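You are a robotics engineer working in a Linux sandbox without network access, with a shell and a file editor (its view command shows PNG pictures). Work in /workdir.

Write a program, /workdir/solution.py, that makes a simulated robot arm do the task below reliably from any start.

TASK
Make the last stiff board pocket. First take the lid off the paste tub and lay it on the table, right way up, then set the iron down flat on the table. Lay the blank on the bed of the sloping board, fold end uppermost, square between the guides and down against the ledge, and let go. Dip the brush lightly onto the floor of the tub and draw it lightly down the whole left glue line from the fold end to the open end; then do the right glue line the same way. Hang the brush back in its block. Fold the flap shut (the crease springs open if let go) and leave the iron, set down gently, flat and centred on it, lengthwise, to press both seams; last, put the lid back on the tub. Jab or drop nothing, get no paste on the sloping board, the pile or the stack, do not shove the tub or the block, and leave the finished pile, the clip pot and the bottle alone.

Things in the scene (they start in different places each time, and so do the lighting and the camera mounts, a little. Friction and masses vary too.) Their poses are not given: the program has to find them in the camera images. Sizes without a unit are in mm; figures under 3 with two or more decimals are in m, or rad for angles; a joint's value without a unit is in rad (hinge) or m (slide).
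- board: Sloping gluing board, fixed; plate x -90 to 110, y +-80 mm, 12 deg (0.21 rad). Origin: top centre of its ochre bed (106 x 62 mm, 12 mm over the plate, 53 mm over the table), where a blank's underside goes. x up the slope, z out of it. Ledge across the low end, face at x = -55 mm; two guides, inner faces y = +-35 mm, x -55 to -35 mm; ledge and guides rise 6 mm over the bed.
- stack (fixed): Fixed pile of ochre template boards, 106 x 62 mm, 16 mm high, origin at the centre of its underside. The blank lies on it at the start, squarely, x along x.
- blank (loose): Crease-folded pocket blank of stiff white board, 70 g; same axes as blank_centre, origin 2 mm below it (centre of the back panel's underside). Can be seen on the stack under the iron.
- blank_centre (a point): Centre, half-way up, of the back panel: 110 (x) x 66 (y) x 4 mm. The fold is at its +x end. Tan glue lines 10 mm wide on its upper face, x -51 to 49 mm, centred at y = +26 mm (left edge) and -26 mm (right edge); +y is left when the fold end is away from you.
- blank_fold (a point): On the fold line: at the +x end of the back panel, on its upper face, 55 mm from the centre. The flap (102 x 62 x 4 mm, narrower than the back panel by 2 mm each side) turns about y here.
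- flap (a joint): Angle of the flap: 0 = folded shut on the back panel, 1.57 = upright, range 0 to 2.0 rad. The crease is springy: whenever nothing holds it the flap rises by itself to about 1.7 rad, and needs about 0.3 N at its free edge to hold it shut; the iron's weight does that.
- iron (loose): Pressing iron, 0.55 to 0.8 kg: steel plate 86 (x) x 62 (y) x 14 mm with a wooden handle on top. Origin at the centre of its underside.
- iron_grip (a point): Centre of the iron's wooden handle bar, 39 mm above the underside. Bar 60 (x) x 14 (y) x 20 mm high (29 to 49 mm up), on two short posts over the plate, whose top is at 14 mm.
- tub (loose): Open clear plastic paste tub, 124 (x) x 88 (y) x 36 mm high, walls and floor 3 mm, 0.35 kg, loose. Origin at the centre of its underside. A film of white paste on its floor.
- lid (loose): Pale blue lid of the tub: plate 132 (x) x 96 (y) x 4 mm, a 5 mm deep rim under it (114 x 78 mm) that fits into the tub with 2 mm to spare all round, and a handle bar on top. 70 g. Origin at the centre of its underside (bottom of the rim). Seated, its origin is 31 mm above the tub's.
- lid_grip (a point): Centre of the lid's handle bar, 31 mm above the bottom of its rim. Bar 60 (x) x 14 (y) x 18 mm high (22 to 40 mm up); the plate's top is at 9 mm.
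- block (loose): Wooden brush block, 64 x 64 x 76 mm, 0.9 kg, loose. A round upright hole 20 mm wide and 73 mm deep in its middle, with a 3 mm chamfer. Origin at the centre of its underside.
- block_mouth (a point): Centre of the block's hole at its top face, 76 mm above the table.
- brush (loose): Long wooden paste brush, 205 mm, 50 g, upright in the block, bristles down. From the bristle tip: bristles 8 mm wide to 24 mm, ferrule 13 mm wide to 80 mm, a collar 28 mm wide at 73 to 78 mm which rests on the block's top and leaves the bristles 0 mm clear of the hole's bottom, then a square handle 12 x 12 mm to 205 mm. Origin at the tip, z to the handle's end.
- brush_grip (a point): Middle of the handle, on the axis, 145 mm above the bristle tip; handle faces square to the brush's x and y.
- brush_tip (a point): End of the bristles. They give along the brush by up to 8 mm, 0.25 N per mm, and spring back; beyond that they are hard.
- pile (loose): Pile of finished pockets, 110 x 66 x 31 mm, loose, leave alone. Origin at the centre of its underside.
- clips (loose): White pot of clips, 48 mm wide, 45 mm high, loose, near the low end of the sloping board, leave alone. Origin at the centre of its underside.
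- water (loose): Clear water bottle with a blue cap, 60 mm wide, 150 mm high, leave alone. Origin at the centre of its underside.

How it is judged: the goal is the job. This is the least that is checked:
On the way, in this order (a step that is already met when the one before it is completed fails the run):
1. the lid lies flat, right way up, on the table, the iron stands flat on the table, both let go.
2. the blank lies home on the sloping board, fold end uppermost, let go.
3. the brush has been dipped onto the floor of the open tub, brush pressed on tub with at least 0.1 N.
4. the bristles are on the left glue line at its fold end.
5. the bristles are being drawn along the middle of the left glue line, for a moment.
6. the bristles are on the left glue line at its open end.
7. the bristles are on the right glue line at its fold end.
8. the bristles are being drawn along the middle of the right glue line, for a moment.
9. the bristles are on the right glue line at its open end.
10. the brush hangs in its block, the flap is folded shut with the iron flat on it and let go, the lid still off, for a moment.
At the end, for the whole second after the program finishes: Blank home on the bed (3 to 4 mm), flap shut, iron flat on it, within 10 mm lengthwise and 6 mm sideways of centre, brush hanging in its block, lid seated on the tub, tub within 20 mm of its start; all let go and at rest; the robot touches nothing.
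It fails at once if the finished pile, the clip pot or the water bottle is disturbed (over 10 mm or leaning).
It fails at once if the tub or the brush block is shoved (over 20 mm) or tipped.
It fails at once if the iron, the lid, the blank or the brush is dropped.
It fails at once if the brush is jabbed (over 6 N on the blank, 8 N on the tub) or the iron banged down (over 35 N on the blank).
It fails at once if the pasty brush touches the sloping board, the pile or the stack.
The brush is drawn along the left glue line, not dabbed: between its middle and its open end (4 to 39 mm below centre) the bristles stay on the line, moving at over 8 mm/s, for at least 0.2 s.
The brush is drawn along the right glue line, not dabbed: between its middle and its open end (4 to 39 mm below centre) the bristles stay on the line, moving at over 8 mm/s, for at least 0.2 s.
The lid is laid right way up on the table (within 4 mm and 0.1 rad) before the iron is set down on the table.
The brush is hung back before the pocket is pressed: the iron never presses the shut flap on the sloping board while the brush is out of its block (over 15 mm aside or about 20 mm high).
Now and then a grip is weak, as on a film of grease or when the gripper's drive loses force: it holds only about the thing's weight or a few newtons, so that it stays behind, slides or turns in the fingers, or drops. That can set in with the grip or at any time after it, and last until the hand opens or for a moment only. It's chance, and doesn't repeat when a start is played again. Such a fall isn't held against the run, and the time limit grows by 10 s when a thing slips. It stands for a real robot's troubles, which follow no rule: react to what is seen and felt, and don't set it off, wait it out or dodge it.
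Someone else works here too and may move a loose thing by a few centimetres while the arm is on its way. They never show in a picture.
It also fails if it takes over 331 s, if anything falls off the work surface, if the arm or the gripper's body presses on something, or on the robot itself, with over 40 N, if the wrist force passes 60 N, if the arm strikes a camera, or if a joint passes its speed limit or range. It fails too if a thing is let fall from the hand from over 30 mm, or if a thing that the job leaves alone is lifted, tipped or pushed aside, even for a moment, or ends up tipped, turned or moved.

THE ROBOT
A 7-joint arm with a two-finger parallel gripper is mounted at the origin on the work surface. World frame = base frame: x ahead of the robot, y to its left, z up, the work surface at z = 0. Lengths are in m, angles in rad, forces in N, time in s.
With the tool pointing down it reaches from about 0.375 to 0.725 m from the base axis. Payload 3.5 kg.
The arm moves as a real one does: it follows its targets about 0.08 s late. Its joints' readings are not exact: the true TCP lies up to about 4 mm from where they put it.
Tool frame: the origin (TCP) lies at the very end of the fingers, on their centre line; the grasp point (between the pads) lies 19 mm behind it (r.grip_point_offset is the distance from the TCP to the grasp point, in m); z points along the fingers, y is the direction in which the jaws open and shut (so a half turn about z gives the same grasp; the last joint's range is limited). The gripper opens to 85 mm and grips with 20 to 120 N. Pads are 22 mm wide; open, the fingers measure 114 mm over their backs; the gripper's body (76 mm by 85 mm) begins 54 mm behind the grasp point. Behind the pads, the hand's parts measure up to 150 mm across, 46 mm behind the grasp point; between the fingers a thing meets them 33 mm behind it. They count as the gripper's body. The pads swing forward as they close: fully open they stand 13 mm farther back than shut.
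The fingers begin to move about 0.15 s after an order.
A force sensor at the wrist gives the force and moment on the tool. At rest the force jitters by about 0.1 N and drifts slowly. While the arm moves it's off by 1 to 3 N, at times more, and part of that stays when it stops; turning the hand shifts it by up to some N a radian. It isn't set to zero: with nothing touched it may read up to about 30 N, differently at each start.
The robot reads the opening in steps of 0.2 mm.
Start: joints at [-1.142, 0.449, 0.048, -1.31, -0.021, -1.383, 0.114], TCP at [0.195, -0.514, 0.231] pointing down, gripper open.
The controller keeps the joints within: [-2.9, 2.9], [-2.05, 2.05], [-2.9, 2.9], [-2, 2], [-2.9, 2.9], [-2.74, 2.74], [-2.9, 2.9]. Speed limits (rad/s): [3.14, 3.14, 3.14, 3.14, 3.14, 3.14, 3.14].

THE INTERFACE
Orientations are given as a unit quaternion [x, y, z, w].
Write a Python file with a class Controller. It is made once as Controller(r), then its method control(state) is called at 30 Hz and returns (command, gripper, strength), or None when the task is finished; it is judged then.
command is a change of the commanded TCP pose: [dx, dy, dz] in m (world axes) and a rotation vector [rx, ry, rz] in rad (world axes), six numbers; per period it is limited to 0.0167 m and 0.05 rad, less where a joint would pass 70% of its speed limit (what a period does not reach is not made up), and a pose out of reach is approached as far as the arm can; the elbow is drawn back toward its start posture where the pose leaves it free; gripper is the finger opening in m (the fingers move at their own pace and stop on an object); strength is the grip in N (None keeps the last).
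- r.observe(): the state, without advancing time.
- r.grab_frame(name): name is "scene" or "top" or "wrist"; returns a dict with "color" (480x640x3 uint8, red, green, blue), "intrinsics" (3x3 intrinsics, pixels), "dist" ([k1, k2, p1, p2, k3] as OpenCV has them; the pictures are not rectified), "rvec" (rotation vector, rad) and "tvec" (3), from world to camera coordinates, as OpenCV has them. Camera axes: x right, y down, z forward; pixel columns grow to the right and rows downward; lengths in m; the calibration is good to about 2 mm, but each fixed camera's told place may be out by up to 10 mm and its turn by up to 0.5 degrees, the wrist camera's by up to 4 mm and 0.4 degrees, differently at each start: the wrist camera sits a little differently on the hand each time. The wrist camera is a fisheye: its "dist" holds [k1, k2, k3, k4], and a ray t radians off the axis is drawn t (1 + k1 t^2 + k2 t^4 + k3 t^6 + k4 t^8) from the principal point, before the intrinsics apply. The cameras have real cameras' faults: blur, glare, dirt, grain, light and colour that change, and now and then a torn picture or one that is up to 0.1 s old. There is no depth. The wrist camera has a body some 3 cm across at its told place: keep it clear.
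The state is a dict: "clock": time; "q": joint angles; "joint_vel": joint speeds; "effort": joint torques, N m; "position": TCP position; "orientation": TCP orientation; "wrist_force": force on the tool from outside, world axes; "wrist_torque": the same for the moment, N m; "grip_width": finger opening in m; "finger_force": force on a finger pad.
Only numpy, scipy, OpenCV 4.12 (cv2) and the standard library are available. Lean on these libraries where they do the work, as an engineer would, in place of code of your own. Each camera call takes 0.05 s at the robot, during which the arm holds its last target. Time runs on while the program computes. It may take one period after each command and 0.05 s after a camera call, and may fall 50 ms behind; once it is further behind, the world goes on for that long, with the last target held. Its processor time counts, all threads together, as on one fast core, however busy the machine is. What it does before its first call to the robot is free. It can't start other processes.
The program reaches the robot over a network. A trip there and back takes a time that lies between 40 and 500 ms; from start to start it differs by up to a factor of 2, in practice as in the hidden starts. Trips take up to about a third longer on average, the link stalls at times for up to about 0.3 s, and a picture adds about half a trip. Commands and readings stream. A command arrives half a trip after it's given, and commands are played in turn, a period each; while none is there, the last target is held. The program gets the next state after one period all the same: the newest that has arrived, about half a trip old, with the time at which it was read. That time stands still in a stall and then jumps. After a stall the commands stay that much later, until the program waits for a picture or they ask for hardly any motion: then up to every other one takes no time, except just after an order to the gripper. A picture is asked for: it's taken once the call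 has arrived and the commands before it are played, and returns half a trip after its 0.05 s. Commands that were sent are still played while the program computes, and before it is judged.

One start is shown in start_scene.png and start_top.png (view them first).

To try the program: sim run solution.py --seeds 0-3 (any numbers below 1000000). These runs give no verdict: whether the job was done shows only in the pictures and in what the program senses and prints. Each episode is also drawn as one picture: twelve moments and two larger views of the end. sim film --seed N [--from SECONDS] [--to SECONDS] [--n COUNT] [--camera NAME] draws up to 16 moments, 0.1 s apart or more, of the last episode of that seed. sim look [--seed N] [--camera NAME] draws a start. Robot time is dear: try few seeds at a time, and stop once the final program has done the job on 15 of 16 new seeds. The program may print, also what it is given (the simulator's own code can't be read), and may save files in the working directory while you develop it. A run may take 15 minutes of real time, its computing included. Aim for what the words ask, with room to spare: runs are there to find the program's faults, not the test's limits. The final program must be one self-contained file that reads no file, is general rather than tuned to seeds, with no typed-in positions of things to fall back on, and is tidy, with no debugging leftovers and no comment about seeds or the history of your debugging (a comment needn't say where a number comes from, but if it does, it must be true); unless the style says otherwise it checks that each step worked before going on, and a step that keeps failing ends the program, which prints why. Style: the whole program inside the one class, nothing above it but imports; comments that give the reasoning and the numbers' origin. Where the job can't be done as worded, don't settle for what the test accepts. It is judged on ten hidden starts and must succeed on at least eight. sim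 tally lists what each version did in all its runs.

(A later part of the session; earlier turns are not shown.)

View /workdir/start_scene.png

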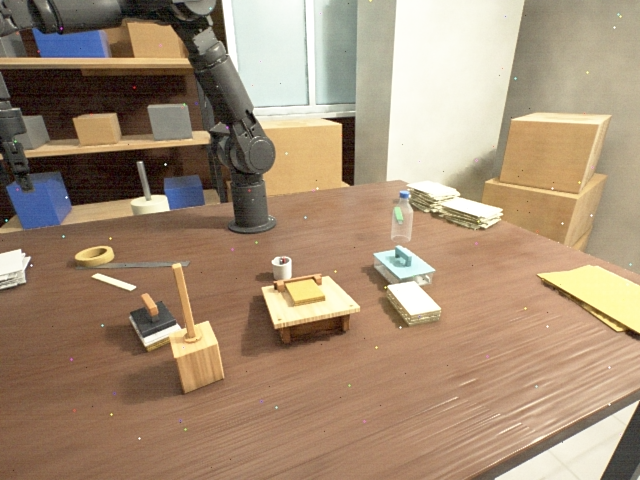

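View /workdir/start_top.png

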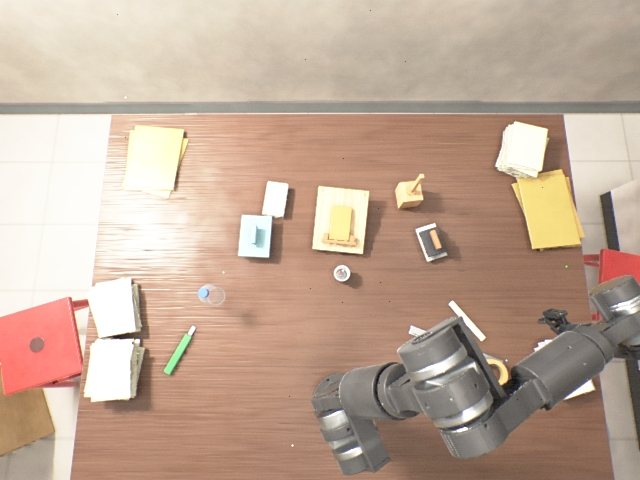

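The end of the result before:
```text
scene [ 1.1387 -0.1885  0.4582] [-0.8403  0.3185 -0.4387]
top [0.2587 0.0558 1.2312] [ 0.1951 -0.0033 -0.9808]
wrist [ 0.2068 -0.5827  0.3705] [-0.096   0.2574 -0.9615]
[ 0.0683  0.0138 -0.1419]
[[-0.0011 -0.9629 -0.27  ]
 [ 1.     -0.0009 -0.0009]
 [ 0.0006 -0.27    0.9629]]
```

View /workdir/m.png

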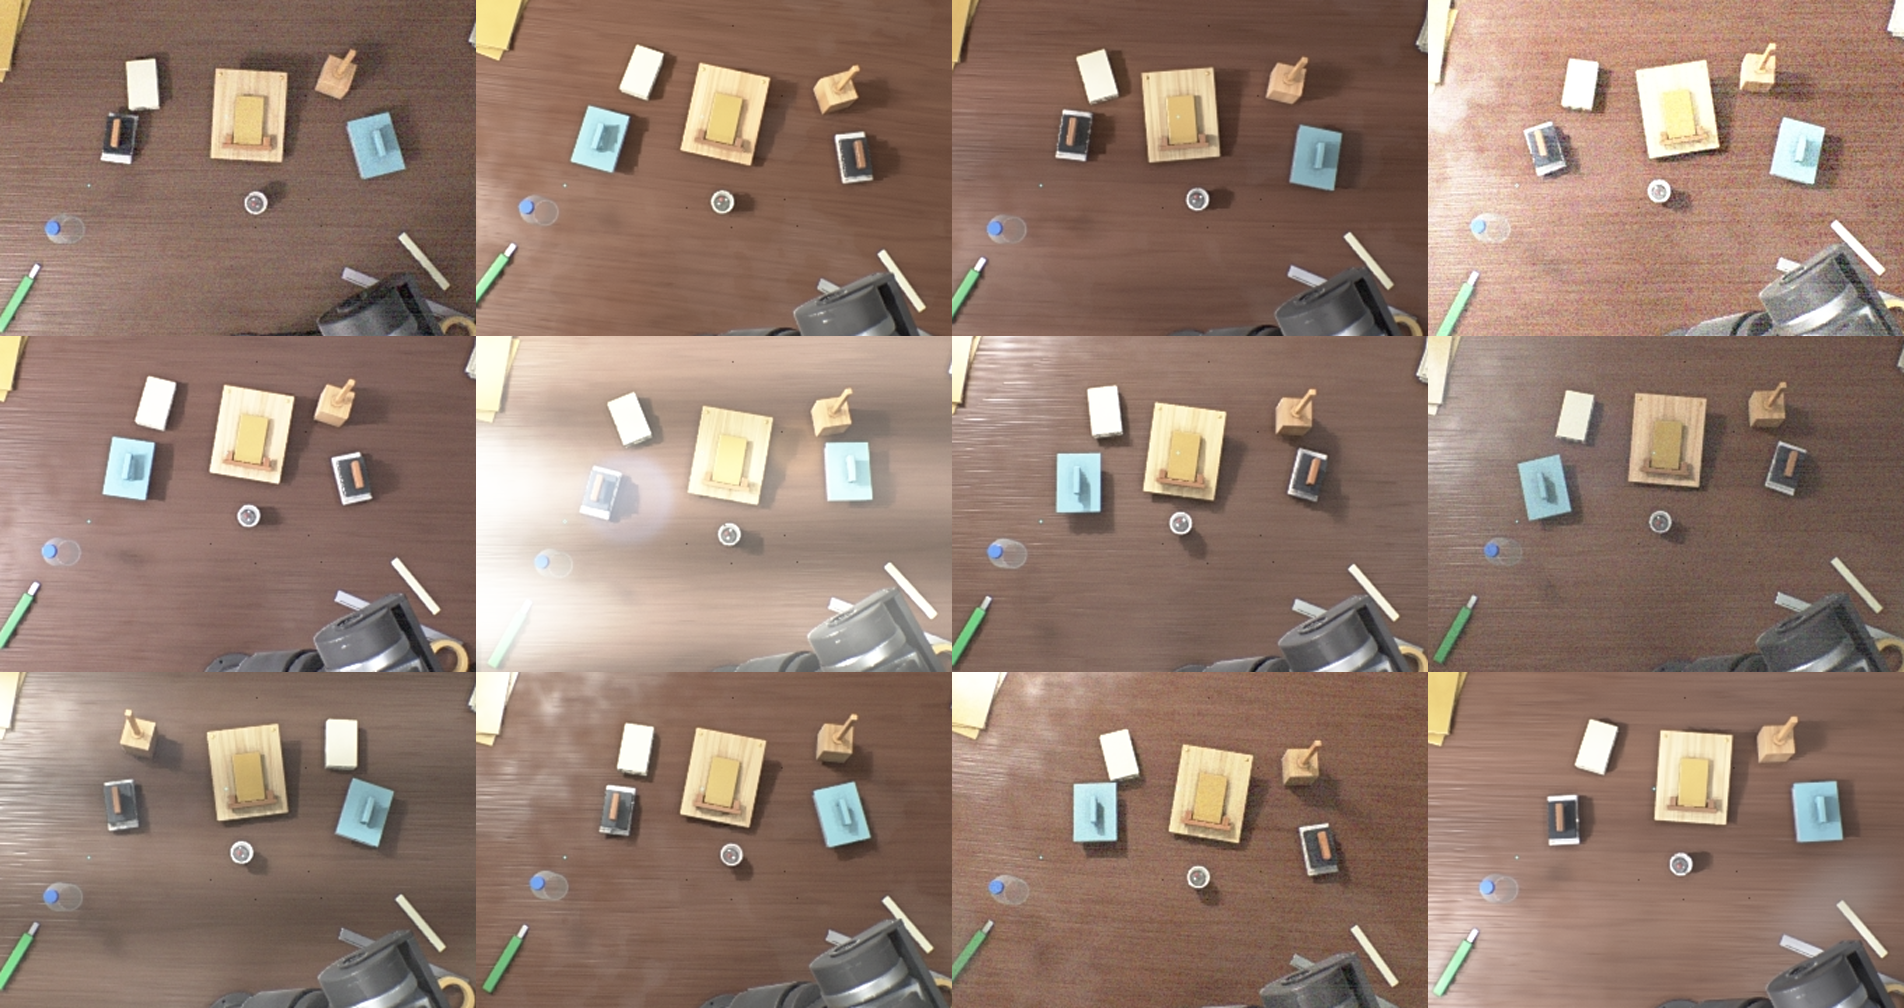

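```bash
cd /workdir; cat > dev/a1.py <<'E'
import pickle,numpy as np,cv2
from scipy.spatial.transform import Rotation as R
np.set_printoptions(precision=4,suppress=True)
st,o=pickle.load(open('data/p0.pkl','rb'))
f=o['top'];Rc=R.from_rotvec(f['rvec']).as_matrix(); C=-Rc.T@f['tvec']
def bp(u,v,z):
    n=cv2.undistortPoints(np.array([[[u,v]]],float),f['intrinsics'],f['dist'])[0,0]
    d=Rc.T@np.r_[n,1]; return C+d*(z-C[2])/d[2]
for n,u,v,z in [('lid',239,238,.04),('iron',415,243,.03),('bed',339,221,.053),('block',404,194,.076),('pile',267,196,.03),('clips',330,282,.04),('bottle',199,305,0),('ruler',412,332,0),('stick',450,305,0),('stick',481,340,0),('pen',185,330,0),('c1',102,113,0),('c2',562,112,0)]: print(n,bp(u,v,z))
cv2.imwrite('m.png',cv2.resize(f['color'][140:340,180:460,::-1],None,fx=4,fy=4,interpolation=cv2.INTER_CUBIC))
E
python3 dev/a1.py
```

View /workdir/m.png

```text
lid [0.5076 0.2941 0.04  ]
iron [ 0.4883 -0.2527  0.03  ]
bed [ 0.5555 -0.0158  0.053 ]
block [ 0.6334 -0.216   0.076 ]
pile [0.6458 0.2106 0.03  ]
clips [0.3688 0.0146 0.04  ]
bottle [0.3043 0.4212 0.    ]
ruler [ 0.2162 -0.2355  0.    ]
stick [ 0.2966 -0.3584  0.    ]
stick [ 0.1891 -0.4462  0.    ]
pen [0.2284 0.4612 0.    ]
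c1 [ 0.9621  0.7914 -0.    ]
c2 [ 0.9499 -0.7974  0.    ]
```

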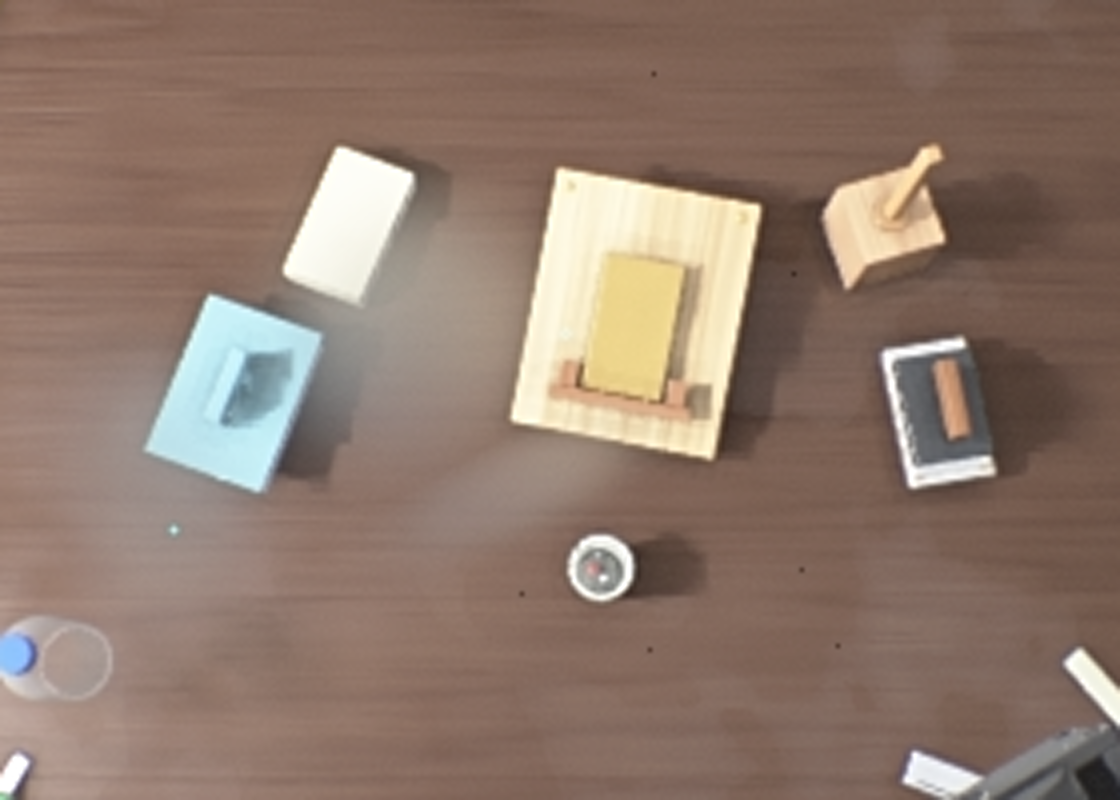

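```bash
cd /workdir; cat > dev/base.py <<'E'
import numpy as np, pickle, time
from scipy.spatial.transform import Rotation as Rot
class Base:
    def __init__(s,r):
        s.r=r; s.gen=s.main(); s.w=0.085; s.f=40; s.log=[]; s.frames=[]
        np.set_printoptions(precision=4,suppress=True,linewidth=160)
    def control(s,st):
        s.st=st
        if not s.log:
            s.p=st['position'].copy(); s.R=Rot.from_quat(st['orientation'])
        try: c=next(s.gen)
        except StopIteration:
            pickle.dump((s.log,s.frames),open(s.out,'wb')); return None
        s.p=s.p+c[:3]; s.R=Rot.from_rotvec(c[3:])*s.R
        s.log.append(dict(st,cp=s.p.copy(),cq=s.R.as_quat(),w=s.w))
        return c,s.w,s.f
    def down(s,yaw,tilt=0):
        return Rot.from_euler('z',yaw)*Rot.from_euler('y',-tilt)*Rot.from_euler('x',np.pi)
    def wait(s,t):
        for i in range(int(t*30)): yield np.zeros(6)
    def move(s,p,R=None,v=0.25,w=0.8):
        R=s.R if R is None else R
        d=np.r_[np.array(p)-s.p,(R*s.R.inv()).as_rotvec()]
        T=max(np.linalg.norm(d[:3])/v*1.5,np.linalg.norm(d[3:])/w*1.5,0.4); n=int(T*30)
        u=np.linspace(0,1,n+1); u=u*u*(3-2*u)
        for k in np.diff(u): yield d*k
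    def snap(s,tag,cam='wrist',wait=0.6):
        yield from s.wait(wait)
        f=s.r.grab_frame(cam); st=s.r.observe(); s.frames.append(dict(f,tag=tag,cam=cam,st=st))
        print(tag,round(st['clock'],2),'err',(st['position']-s.p)*1e3,(Rot.from_quat(st['orientation'])*s.R.inv()).as_rotvec(),'F',st['wrist_force'],'q',st['q'])
E
cat > dev/s1_body.py <<'E'
class Controller(Base):
    out='data/s1.pkl'
    def main(s):
        yield from s.snap('top','top',0.1)
        yield from s.snap('scene','scene',0.1)
        yield from s.move([.42,-.3,.28],s.down(0))
        yield from s.snap('a')
        yield from s.move([.488,-.253,.12],s.down(.17))
        yield from s.snap('iron')
        yield from s.move([.488,-.253,.075],s.down(.17))
        yield from s.snap('iron2')
        yield from s.move([.488,-.253,.26],s.down(.17))
        yield from s.move([.56,-.216,.25],s.down(0))
        yield from s.snap('block0')
        yield from s.move([.633,-.216,.24],s.down(.4))
        yield from s.snap('block')
        yield from s.move([.633,-.216,.24],s.down(.4-1.57))
        yield from s.snap('block2')
        yield from s.move([.66,-.22,.33],s.down(0))
        yield from s.snap('block3')
        yield from s.move([.53,0,.30],s.down(0))
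        yield from s.snap('all')
        yield from s.move([.555,-.016,.15],s.down(-.17))
        yield from s.snap('board')
        yield from s.move([.545,-.014,.10],s.down(-.17,.21))
        yield from s.snap('board2')
        for w in (.06,.03,.014,0):
            s.w=w
            yield from s.snap('w%g'%w,wait=1)
        s.w=.085
        yield from s.move([.545,-.014,.2],s.down(-.17))
        yield from s.move([.5076,.294,.2],s.down(-.35))
        yield from s.snap('lid')
        yield from s.move([.5076,.294,.1],s.down(-.35))
        yield from s.snap('lid2')
        yield from s.move([.5076,.294,.1],s.down(1.2))
        yield from s.snap('lid3')
        yield from s.move([.5076,.294,.1],s.down(2.6))
        yield from s.snap('lid4')
        yield from s.move([.45,.25,.25],s.down(1))
        yield from s.move([.33,.18,.1],s.down(.3))
        yield from s.snap('near')
E
cat dev/base.py dev/s1_body.py > dev/s1.py; time sim run dev/s1.py --seeds 0
cat > dev/mont.py <<'E'
import pickle,sys,cv2,numpy as np
log,fr=pickle.load(open(sys.argv[1],'rb'))[:2]
idx=eval(sys.argv[2]); ims=[]
for i in idx:
    im=fr[i]['color'][...,::-1].copy(); cv2.putText(im,f"{i} {fr[i]['tag']}",(5,20),0,.7,(0,255,0),2); ims.append(im)
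while len(ims)%3: ims.append(ims[0]*0)
cv2.imwrite('m.png',np.vstack([np.hstack(ims[i:i+3]) for i in range(0,len(ims),3)]))
E
python3 dev/mont.py data/s1.pkl "range(2,11)"
```

View /workdir/m.png

```text
seed 0: ran (51.47 s, 0.05 s of it while the program computed)
  peaks (forces smoothed over 0.04 s; joint_speed as a share of its limit): {'wrist_N': 3.1, 'joint_speed': 0.69}
  printed:
    top 0.42 err [-0.0074 -0.0046  0.0021] [-0.  0.  0.] F [  9.1971  18.235  -30.6301] q [-1.1431  0.4513  0.0505 -1.3124 -0.0212 -1.3833  0.1144]
    scene 0.92 err [-0.0209 -0.0083  0.0005] [-0.      0.0001  0.    ] F [  9.3863  18.3523 -30.5389] q [-1.1431  0.4513  0.0505 -1.3124 -0.0212 -1.3833  0.1144]
    a 4.24 err [-0.0465 -0.9105  2.313 ] [-0.0008 -0.0048  0.0001] F [  8.3006  18.0626 -30.5522] q [-0.674   0.3157  0.2153 -1.3579 -0.0652 -1.4703 -0.4629]
    iron 6.33 err [-0.3326 -0.7903  2.2453] [ 0.0003 -0.0041  0.0001] F [  8.5599  17.9219 -30.7366] q [-0.487   0.51    0.1507 -1.5223 -0.08   -1.1116 -0.4901]
    iron2 7.79 err [-0.3014 -0.7917  2.2126] [ 0.0003 -0.0044  0.    ] F [  8.6876  18.0705 -30.7953] q [-0.4532  0.5707  0.1021 -1.5619 -0.0629 -1.0083 -0.5039]
    block0 10.43 err [-0.0815 -1.194   2.3997] [-0.0014 -0.0049 -0.0002] F [  8.6147  17.8625 -30.6133] q [-0.3518  0.5534  0.1282 -1.0857 -0.0676 -1.5012 -0.238 ]
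    block 12.22 err [ 0.0042 -0.7923  2.334 ] [ 0.0011 -0.0048  0.0004] F [  8.3252  17.8688 -30.7118] q [-0.351   0.7457  0.2484 -0.7822 -0.1659 -1.6239 -0.5769]
    block2 16.24 err [-0.2091 -0.9396  2.2831] [-0.0046 -0.0008 -0.0002] F [  9.1503  18.3905 -30.5877] q [-0.2809  0.7773  0.088  -0.7335 -0.0661 -1.6308  0.948 ]
    block3 19.52 err [-1.931  -0.4271 -4.5176] [-0.0008 -0.001  -0.0633] F [  8.5723  18.0397 -30.4266] q [-0.5422  0.9598  1.7197 -0.3395 -1.4775 -2.1901 -0.0627]
    all 22.06 err [ 14.3076 -32.3556 -14.0556] [ 0.0117  0.0279 -0.0674] F [  8.6363  18.221  -30.5549] q [ 0.2602  1.3553  0.5154  0.9571 -0.9965 -2.5589 -0.4523]
    board 24.06 err [ 14.373  -31.4257 -14.1112] [ 0.0167  0.0255 -0.0659] F [  8.6015  18.0908 -30.7792] q [ 0.2856  1.6207  0.6051  1.1391 -0.9682 -2.4126 -0.3255]
    board2 25.65 err [ 14.102 -32.06  -14.059] [ 0.0302  0.0234 -0.063 ] F [  8.7077  18.1125 -30.6152] q [ 0.4001  1.7686  0.6443  1.4674 -0.9832 -2.2834 -0.4222]
    w0.06 27.24 err [ 14.2118 -32.2123 -14.0231] [ 0.0301  0.0234 -0.0633] F [  8.5105  18.1971 -30.5899] q [ 0.4112  1.7527  0.6704  1.4615 -1.0142 -2.2649 -0.4378]
    w0.03 28.8 err [ 14.205  -32.2454 -14.0274] [ 0.0301  0.0234 -0.0633] F [  8.6599  18.1263 -30.7307] q [ 0.4193  1.7407  0.6898  1.4575 -1.0371 -2.2512 -0.449 ]
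    w0.014 30.15 err [ 14.2103 -32.2414 -14.0187] [ 0.0301  0.0234 -0.0633] F [  8.5002  18.0147 -30.6267] q [ 0.4252  1.7318  0.704   1.4547 -1.0537 -2.2409 -0.457 ]
    w0 31.68 err [ 14.2064 -32.2453 -14.0229] [ 0.0301  0.0234 -0.0633] F [  8.5903  18.1723 -30.5848] q [ 0.4296  1.725   0.7147  1.4526 -1.0662 -2.2331 -0.4629]
    lid 35.29 err [ 14.3616 -32.4018 -13.8556] [ 0.021   0.0222 -0.0675] F [  8.5917  18.2663 -30.5918] q [ 0.8122  1.4997  0.623   1.0294 -0.9889 -2.4118  0.4314]
    lid2 36.94 err [ 14.2735 -32.1652 -14.1043] [ 0.0212  0.0222 -0.0672] F [  8.8414  18.3141 -30.4591] q [ 0.8494  1.6878  0.6605  1.1682 -0.9435 -2.3347  0.4145]
    lid3 40.87 err [ 14.0946 -32.0969 -14.0307] [-0.022   0.0213 -0.0669] F [  8.3861  17.6474 -30.5478] q [ 0.7971  1.7698  0.4779  1.1843 -0.7505 -2.4159 -1.0316]
    lid4 44.56 err [ 14.0104 -31.9493 -14.0327] [-0.0247 -0.018  -0.0667] F [  9.3633  16.9689 -30.524 ] q [ 0.7894  1.8113  0.4119  1.2405 -0.69   -2.4279 -2.4042]
    near 50.01 err [ 13.7687 -31.554  -14.0713] [ 0.0035  0.0299 -0.0657] F [  8.587   17.9483 -30.5662] q [ 0.9566  1.7931  0.6807  1.788  -1.512  -2.5037 -0.9386]
seed 0 drawn, picture: /workdir/pics/film_2_0.png
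1 run

real	2m6.684s
user	0m0.065s
sys	0m0.009s
```

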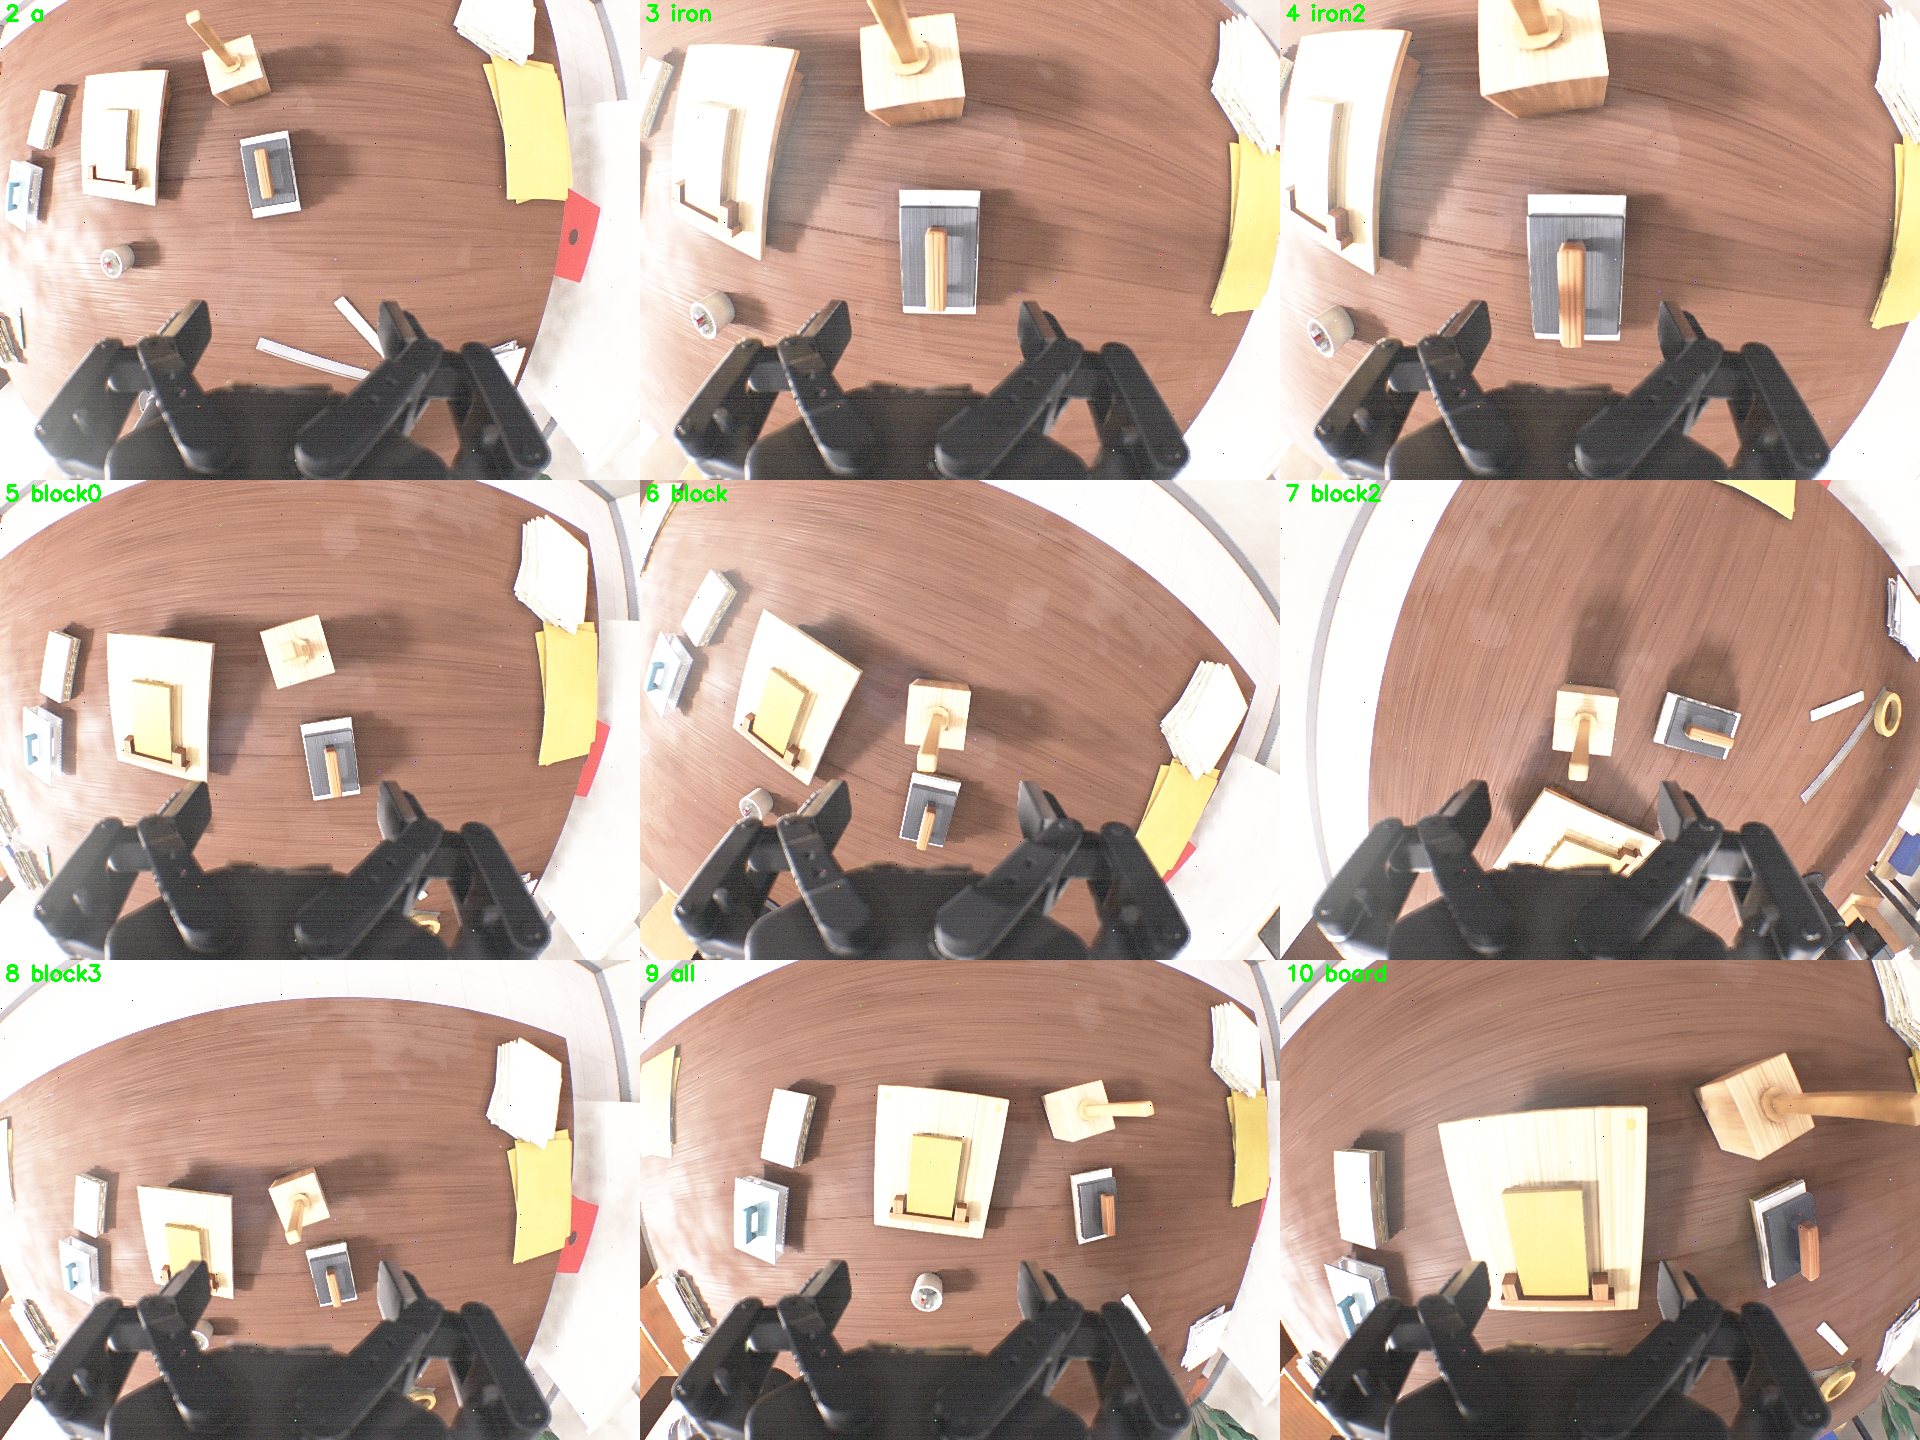

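```bash
cd /workdir; python3 dev/mont.py data/s1.pkl "range(11,20)"; cat > dev/kin.py <<'E'
import pickle,numpy as np
from scipy.spatial.transform import Rotation as R
from scipy.optimize import least_squares
np.set_printoptions(precision=4,suppress=True,linewidth=160)
log,fr=pickle.load(open('data/s1.pkl','rb'))
L=log[::10]
Q=np.array([l['q'] for l in L]);P=np.array([l['position'] for l in L]);O=R.from_quat([l['orientation'] for l in L])
import itertools
def fk(Q,sg,t):
    Rm=R.identity(len(Q)); p=np.zeros((len(Q),3))
    for i,a in enumerate('zyzyzyz'):
        p=p+Rm.apply(t[i]); Rm=Rm*R.from_euler(a,sg[i]*Q[:,i])
    return p+Rm.apply(t[7]),Rm
best=[]
for sg in itertools.product([1,-1],repeat=7):
    _,Rm=fk(Q,sg,np.zeros((8,3))); D=Rm.inv()*O; best.append(((D*D[0].inv()).magnitude().std(),sg,D[0].as_rotvec()))
best.sort(key=lambda b:b[0]); print(best[:3]); sg=best[0][1]
r=least_squares(lambda x:np.r_[(fk(Q,sg,x.reshape(8,3))[0]-P).ravel(),1e-4*x],np.zeros(24)); print(r.x.reshape(8,3),np.abs(r.fun).max())
for f in fr:
    if f['cam']!='wrist': continue
    Rc=R.from_rotvec(f['rvec']).as_matrix(); C=-Rc.T@f['tvec']; st=f['st']; Rt=R.from_quat(st['orientation']).as_matrix()
    print(f['tag'],1e3*Rt.T@(C-st['position']),R.from_matrix(Rt.T@Rc.T).as_rotvec(),st['grip_width'])
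E
python3 dev/kin.py
```

View /workdir/m.png

```text
[(np.float64(1.3789452310771488e-16), (1, 1, 1, -1, 1, -1, 1), array([ 0.    , -0.    , -3.1416])), (np.float64(0.11290945409587105), (1, -1, 1, 1, 1, 1, 1), array([-0.0153, -0.0022, -3.1415])), (np.float64(0.5340997487608213), (1, -1, 1, -1, -1, 1, -1), array([ 2.9815, -0.0174, -0.7987]))]
[[ 0.     -0.      0.1239]
 [ 0.      0.0354  0.1239]
 [-0.      0.0354  0.2079]
 [-0.     -0.034   0.2079]
 [ 0.     -0.034   0.1848]
 [-0.     -0.0284  0.1848]
 [-0.     -0.0284  0.1604]
 [ 0.      0.      0.1604]] 2.0786500007645602e-05
a [  68.2929   13.7931 -141.857 ] [-0.2141 -0.2153  1.5611] 0.085086
iron [  68.103    13.7665 -141.7569] [-0.2143 -0.216   1.5612] 0.085086
iron2 [  68.1443   13.689  -141.7195] [-0.2142 -0.2159  1.5611] 0.085086
block0 [  68.3007   13.8177 -141.9548] [-0.2135 -0.2152  1.5615] 0.085086
block [  68.4719   13.5785 -141.9146] [-0.2141 -0.2151  1.5607] 0.085086
block2 [  68.252    13.7429 -141.6737] [-0.2149 -0.2152  1.5612] 0.085086
block3 [  67.8221   14.9623 -141.9169] [-0.2145 -0.216   1.5627] 0.085086
all [  68.3717   13.7271 -141.8558] [-0.2139 -0.215   1.5611] 0.085086
board [  68.3717   13.9207 -141.8404] [-0.2137 -0.2154  1.5614] 0.085086
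board2 [  68.0708   14.4118 -141.6135] [-0.2144 -0.2154  1.5622] 0.085086
w0.06 [  68.3242   13.7957 -141.8459] [-0.2141 -0.2153  1.5612] 0.06003
w0.03 [  68.3234   13.7622 -141.8493] [-0.214  -0.2153  1.5611] 0.029928
w0.014 [  68.3202   13.7655 -141.8411] [-0.2141 -0.2153  1.5611] 0.01392
w0 [  68.3219   13.7616 -141.8452] [-0.2141 -0.2153  1.5611] 0.0
lid [  68.1673   13.5024 -142.3922] [-0.2133 -0.2156  1.5603] 0.084912
lid2 [  68.4366   13.7427 -141.7611] [-0.2136 -0.2158  1.5611] 0.084912
lid3 [  68.0989   14.014  -141.7346] [-0.2141 -0.2155  1.5616] 0.084912
lid4 [  68.0614   13.6114 -141.7359] [-0.2138 -0.2155  1.5616] 0.084912
near [  68.6573   14.5675 -141.6695] [-0.2154 -0.2157  1.5628] 0.084912
```

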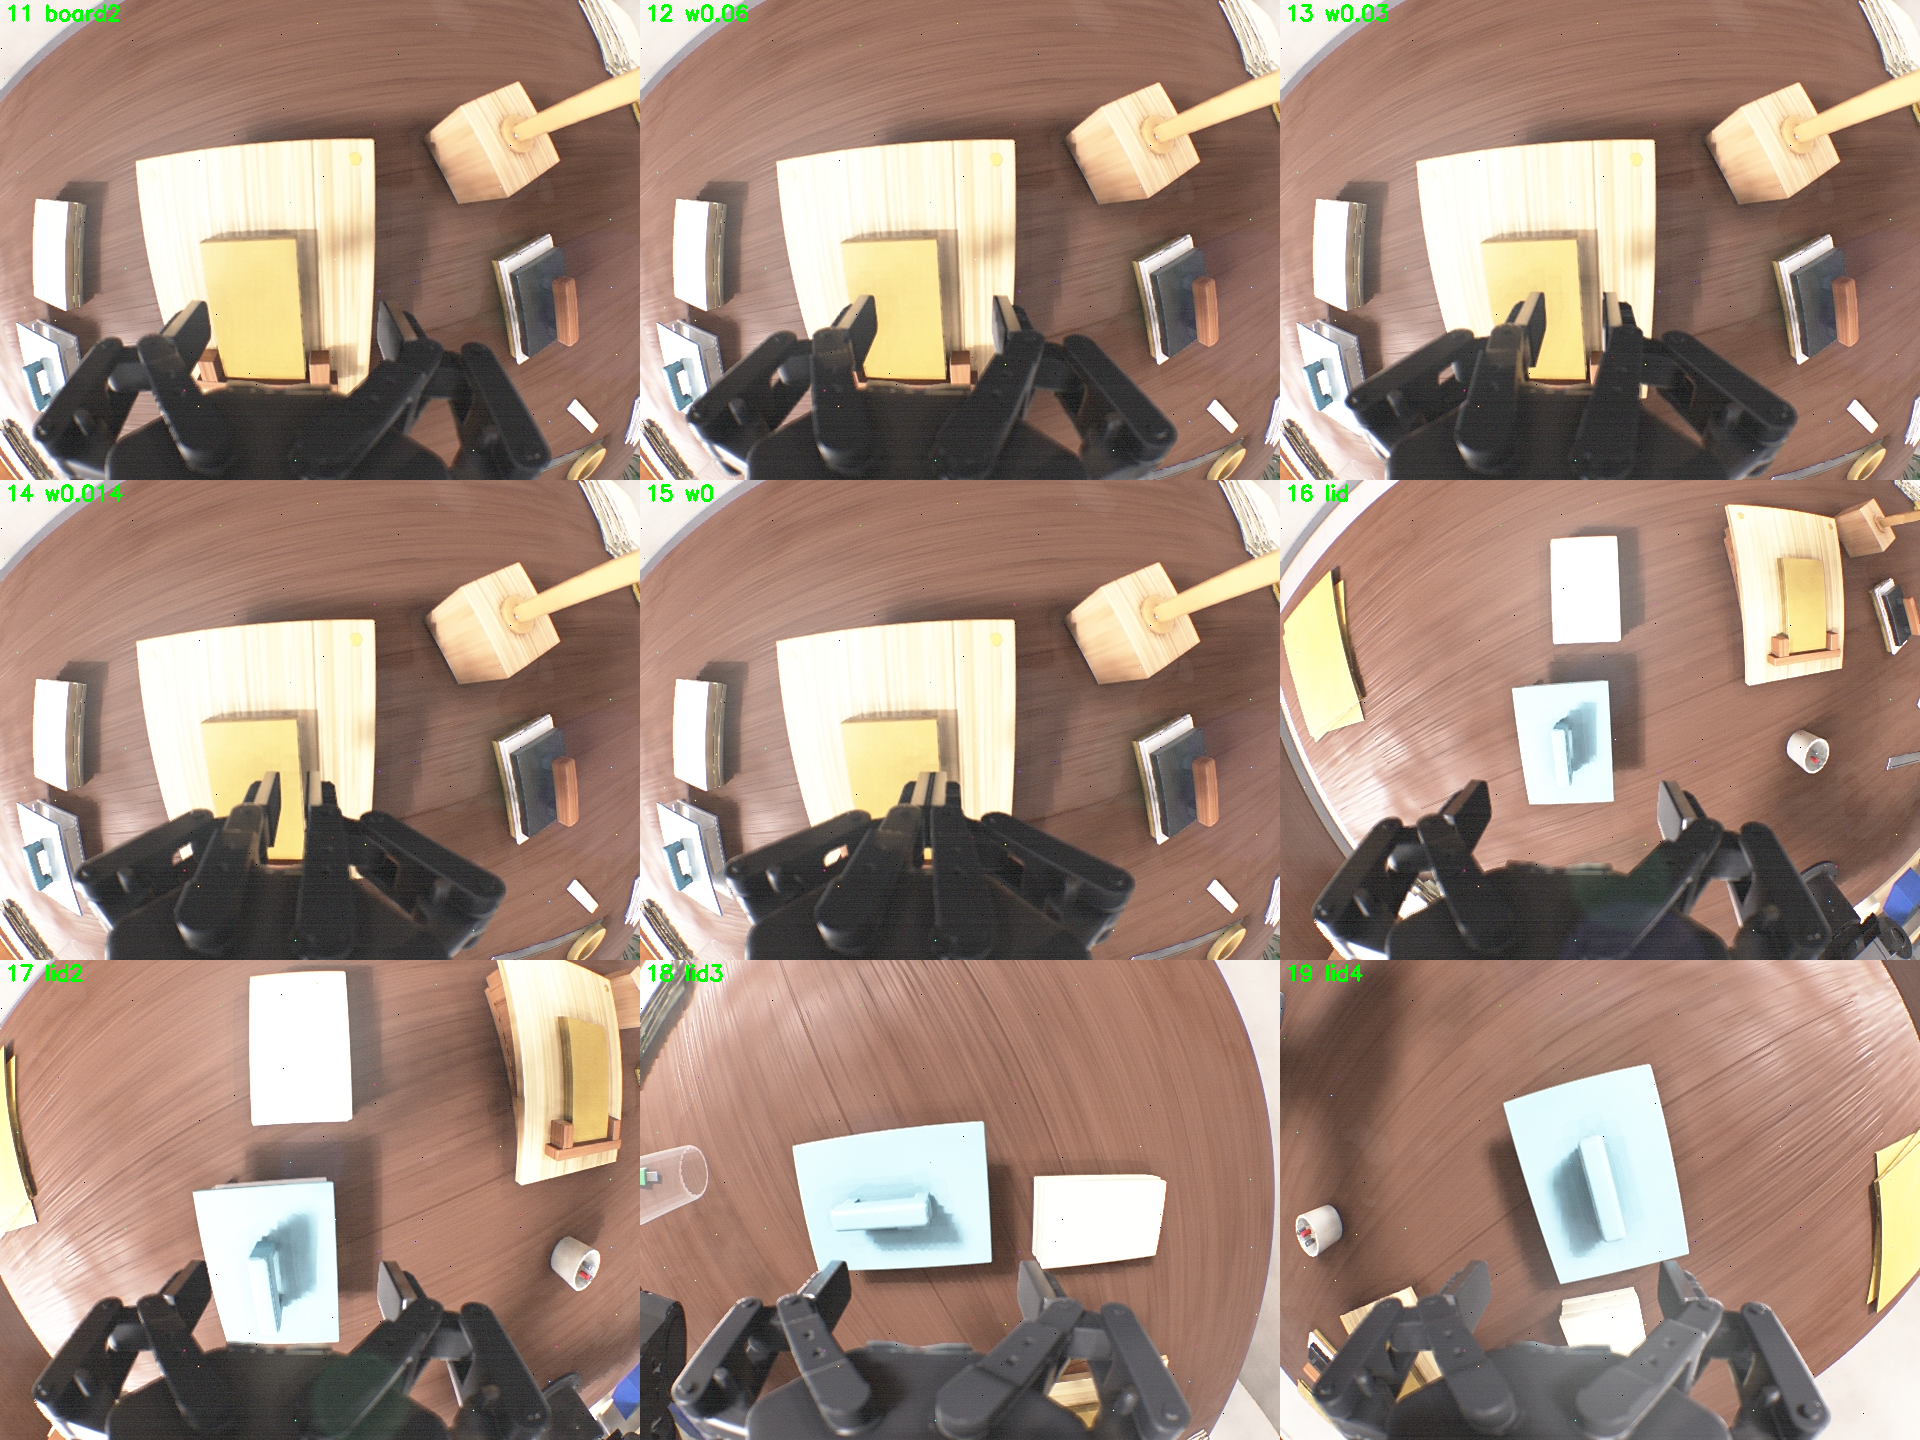

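```bash
cd /workdir; cat > dev/crop.py <<'E'
import pickle,sys,cv2,numpy as np
fr=pickle.load(open(sys.argv[1],'rb'))[1]
ims=[]
for i,u,v,h in eval(sys.argv[2]):
    im=fr[i]['color'][...,::-1]; im=cv2.getRectSubPix(np.ascontiguousarray(im),(2*h,int(1.5*h)),(u+.5,v+.5))
    im=cv2.resize(im,(640,480),interpolation=cv2.INTER_CUBIC); cv2.putText(im,f"{i} {fr[i]['tag']}",(5,20),0,.7,(0,255,0),2); ims.append(im)
while len(ims)%3: ims.append(ims[0]*0)
cv2.imwrite('m.png',np.vstack([np.hstack(ims[i:i+3]) for i in range(0,len(ims),3)]))
E
python3 dev/crop.py data/s1.pkl "[(12,220,330,60),(12,375,330,60),(13,290,335,80),(15,290,320,60),(6,295,240,80),(7,305,245,80),(10,275,290,90),(4,295,270,110),(17,270,300,120)]"
cat > dev/plot.py <<'E'
import cv2,numpy as np
def plot(t,rows,fn='p.png',W=1800,H=220):
    out=[]
    for name,Y in rows:
        Y=np.array(Y,float).reshape(len(t),-1); im=np.full((H,W,3),255,np.uint8); lo,hi=np.nanmin(Y),np.nanmax(Y)+1e-9
        x=(np.array(t)-t[0])/(t[-1]-t[0])*(W-1)
        st=max(1,int((t[-1]-t[0])/20))
        for k in range(int(t[0])+1,int(t[-1])+1):
            if k%st==0:
                xx=int((k-t[0])/(t[-1]-t[0])*W); cv2.line(im,(xx,0),(xx,H),(225,225,225)); cv2.putText(im,str(k),(xx,H-3),0,.4,(90,90,90))
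        for j in range(Y.shape[1]):
            cv2.polylines(im,[np.c_[x,H-12-(Y[:,j]-lo)/(hi-lo)*(H-24)].astype(np.int32)],False,[(0,0,255),(0,160,0),(255,0,0),(0,0,0)][j%4],1)
        cv2.putText(im,f'{name} [{lo:.3f},{hi:.3f}]',(5,15),0,.55,(0,0,0)); im[-1]=0; out.append(im)
    cv2.imwrite(fn,np.vstack(out))
E
python3 -c "
import sys;sys.path.insert(0,'dev')
from plot import *;import pickle
log=pickle.load(open('data/s1.pkl','rb'))[0][:500];g=lambda k:np.array([l[k] for l in log])
plot(g('clock'),[('F',g('wrist_force')-g('wrist_force')[0]),('p',g('position')),('qd',g('joint_vel')),('T',g('wrist_torque')-g('wrist_torque')[0])])"
```

View /workdir/m.png

View /workdir/p.png

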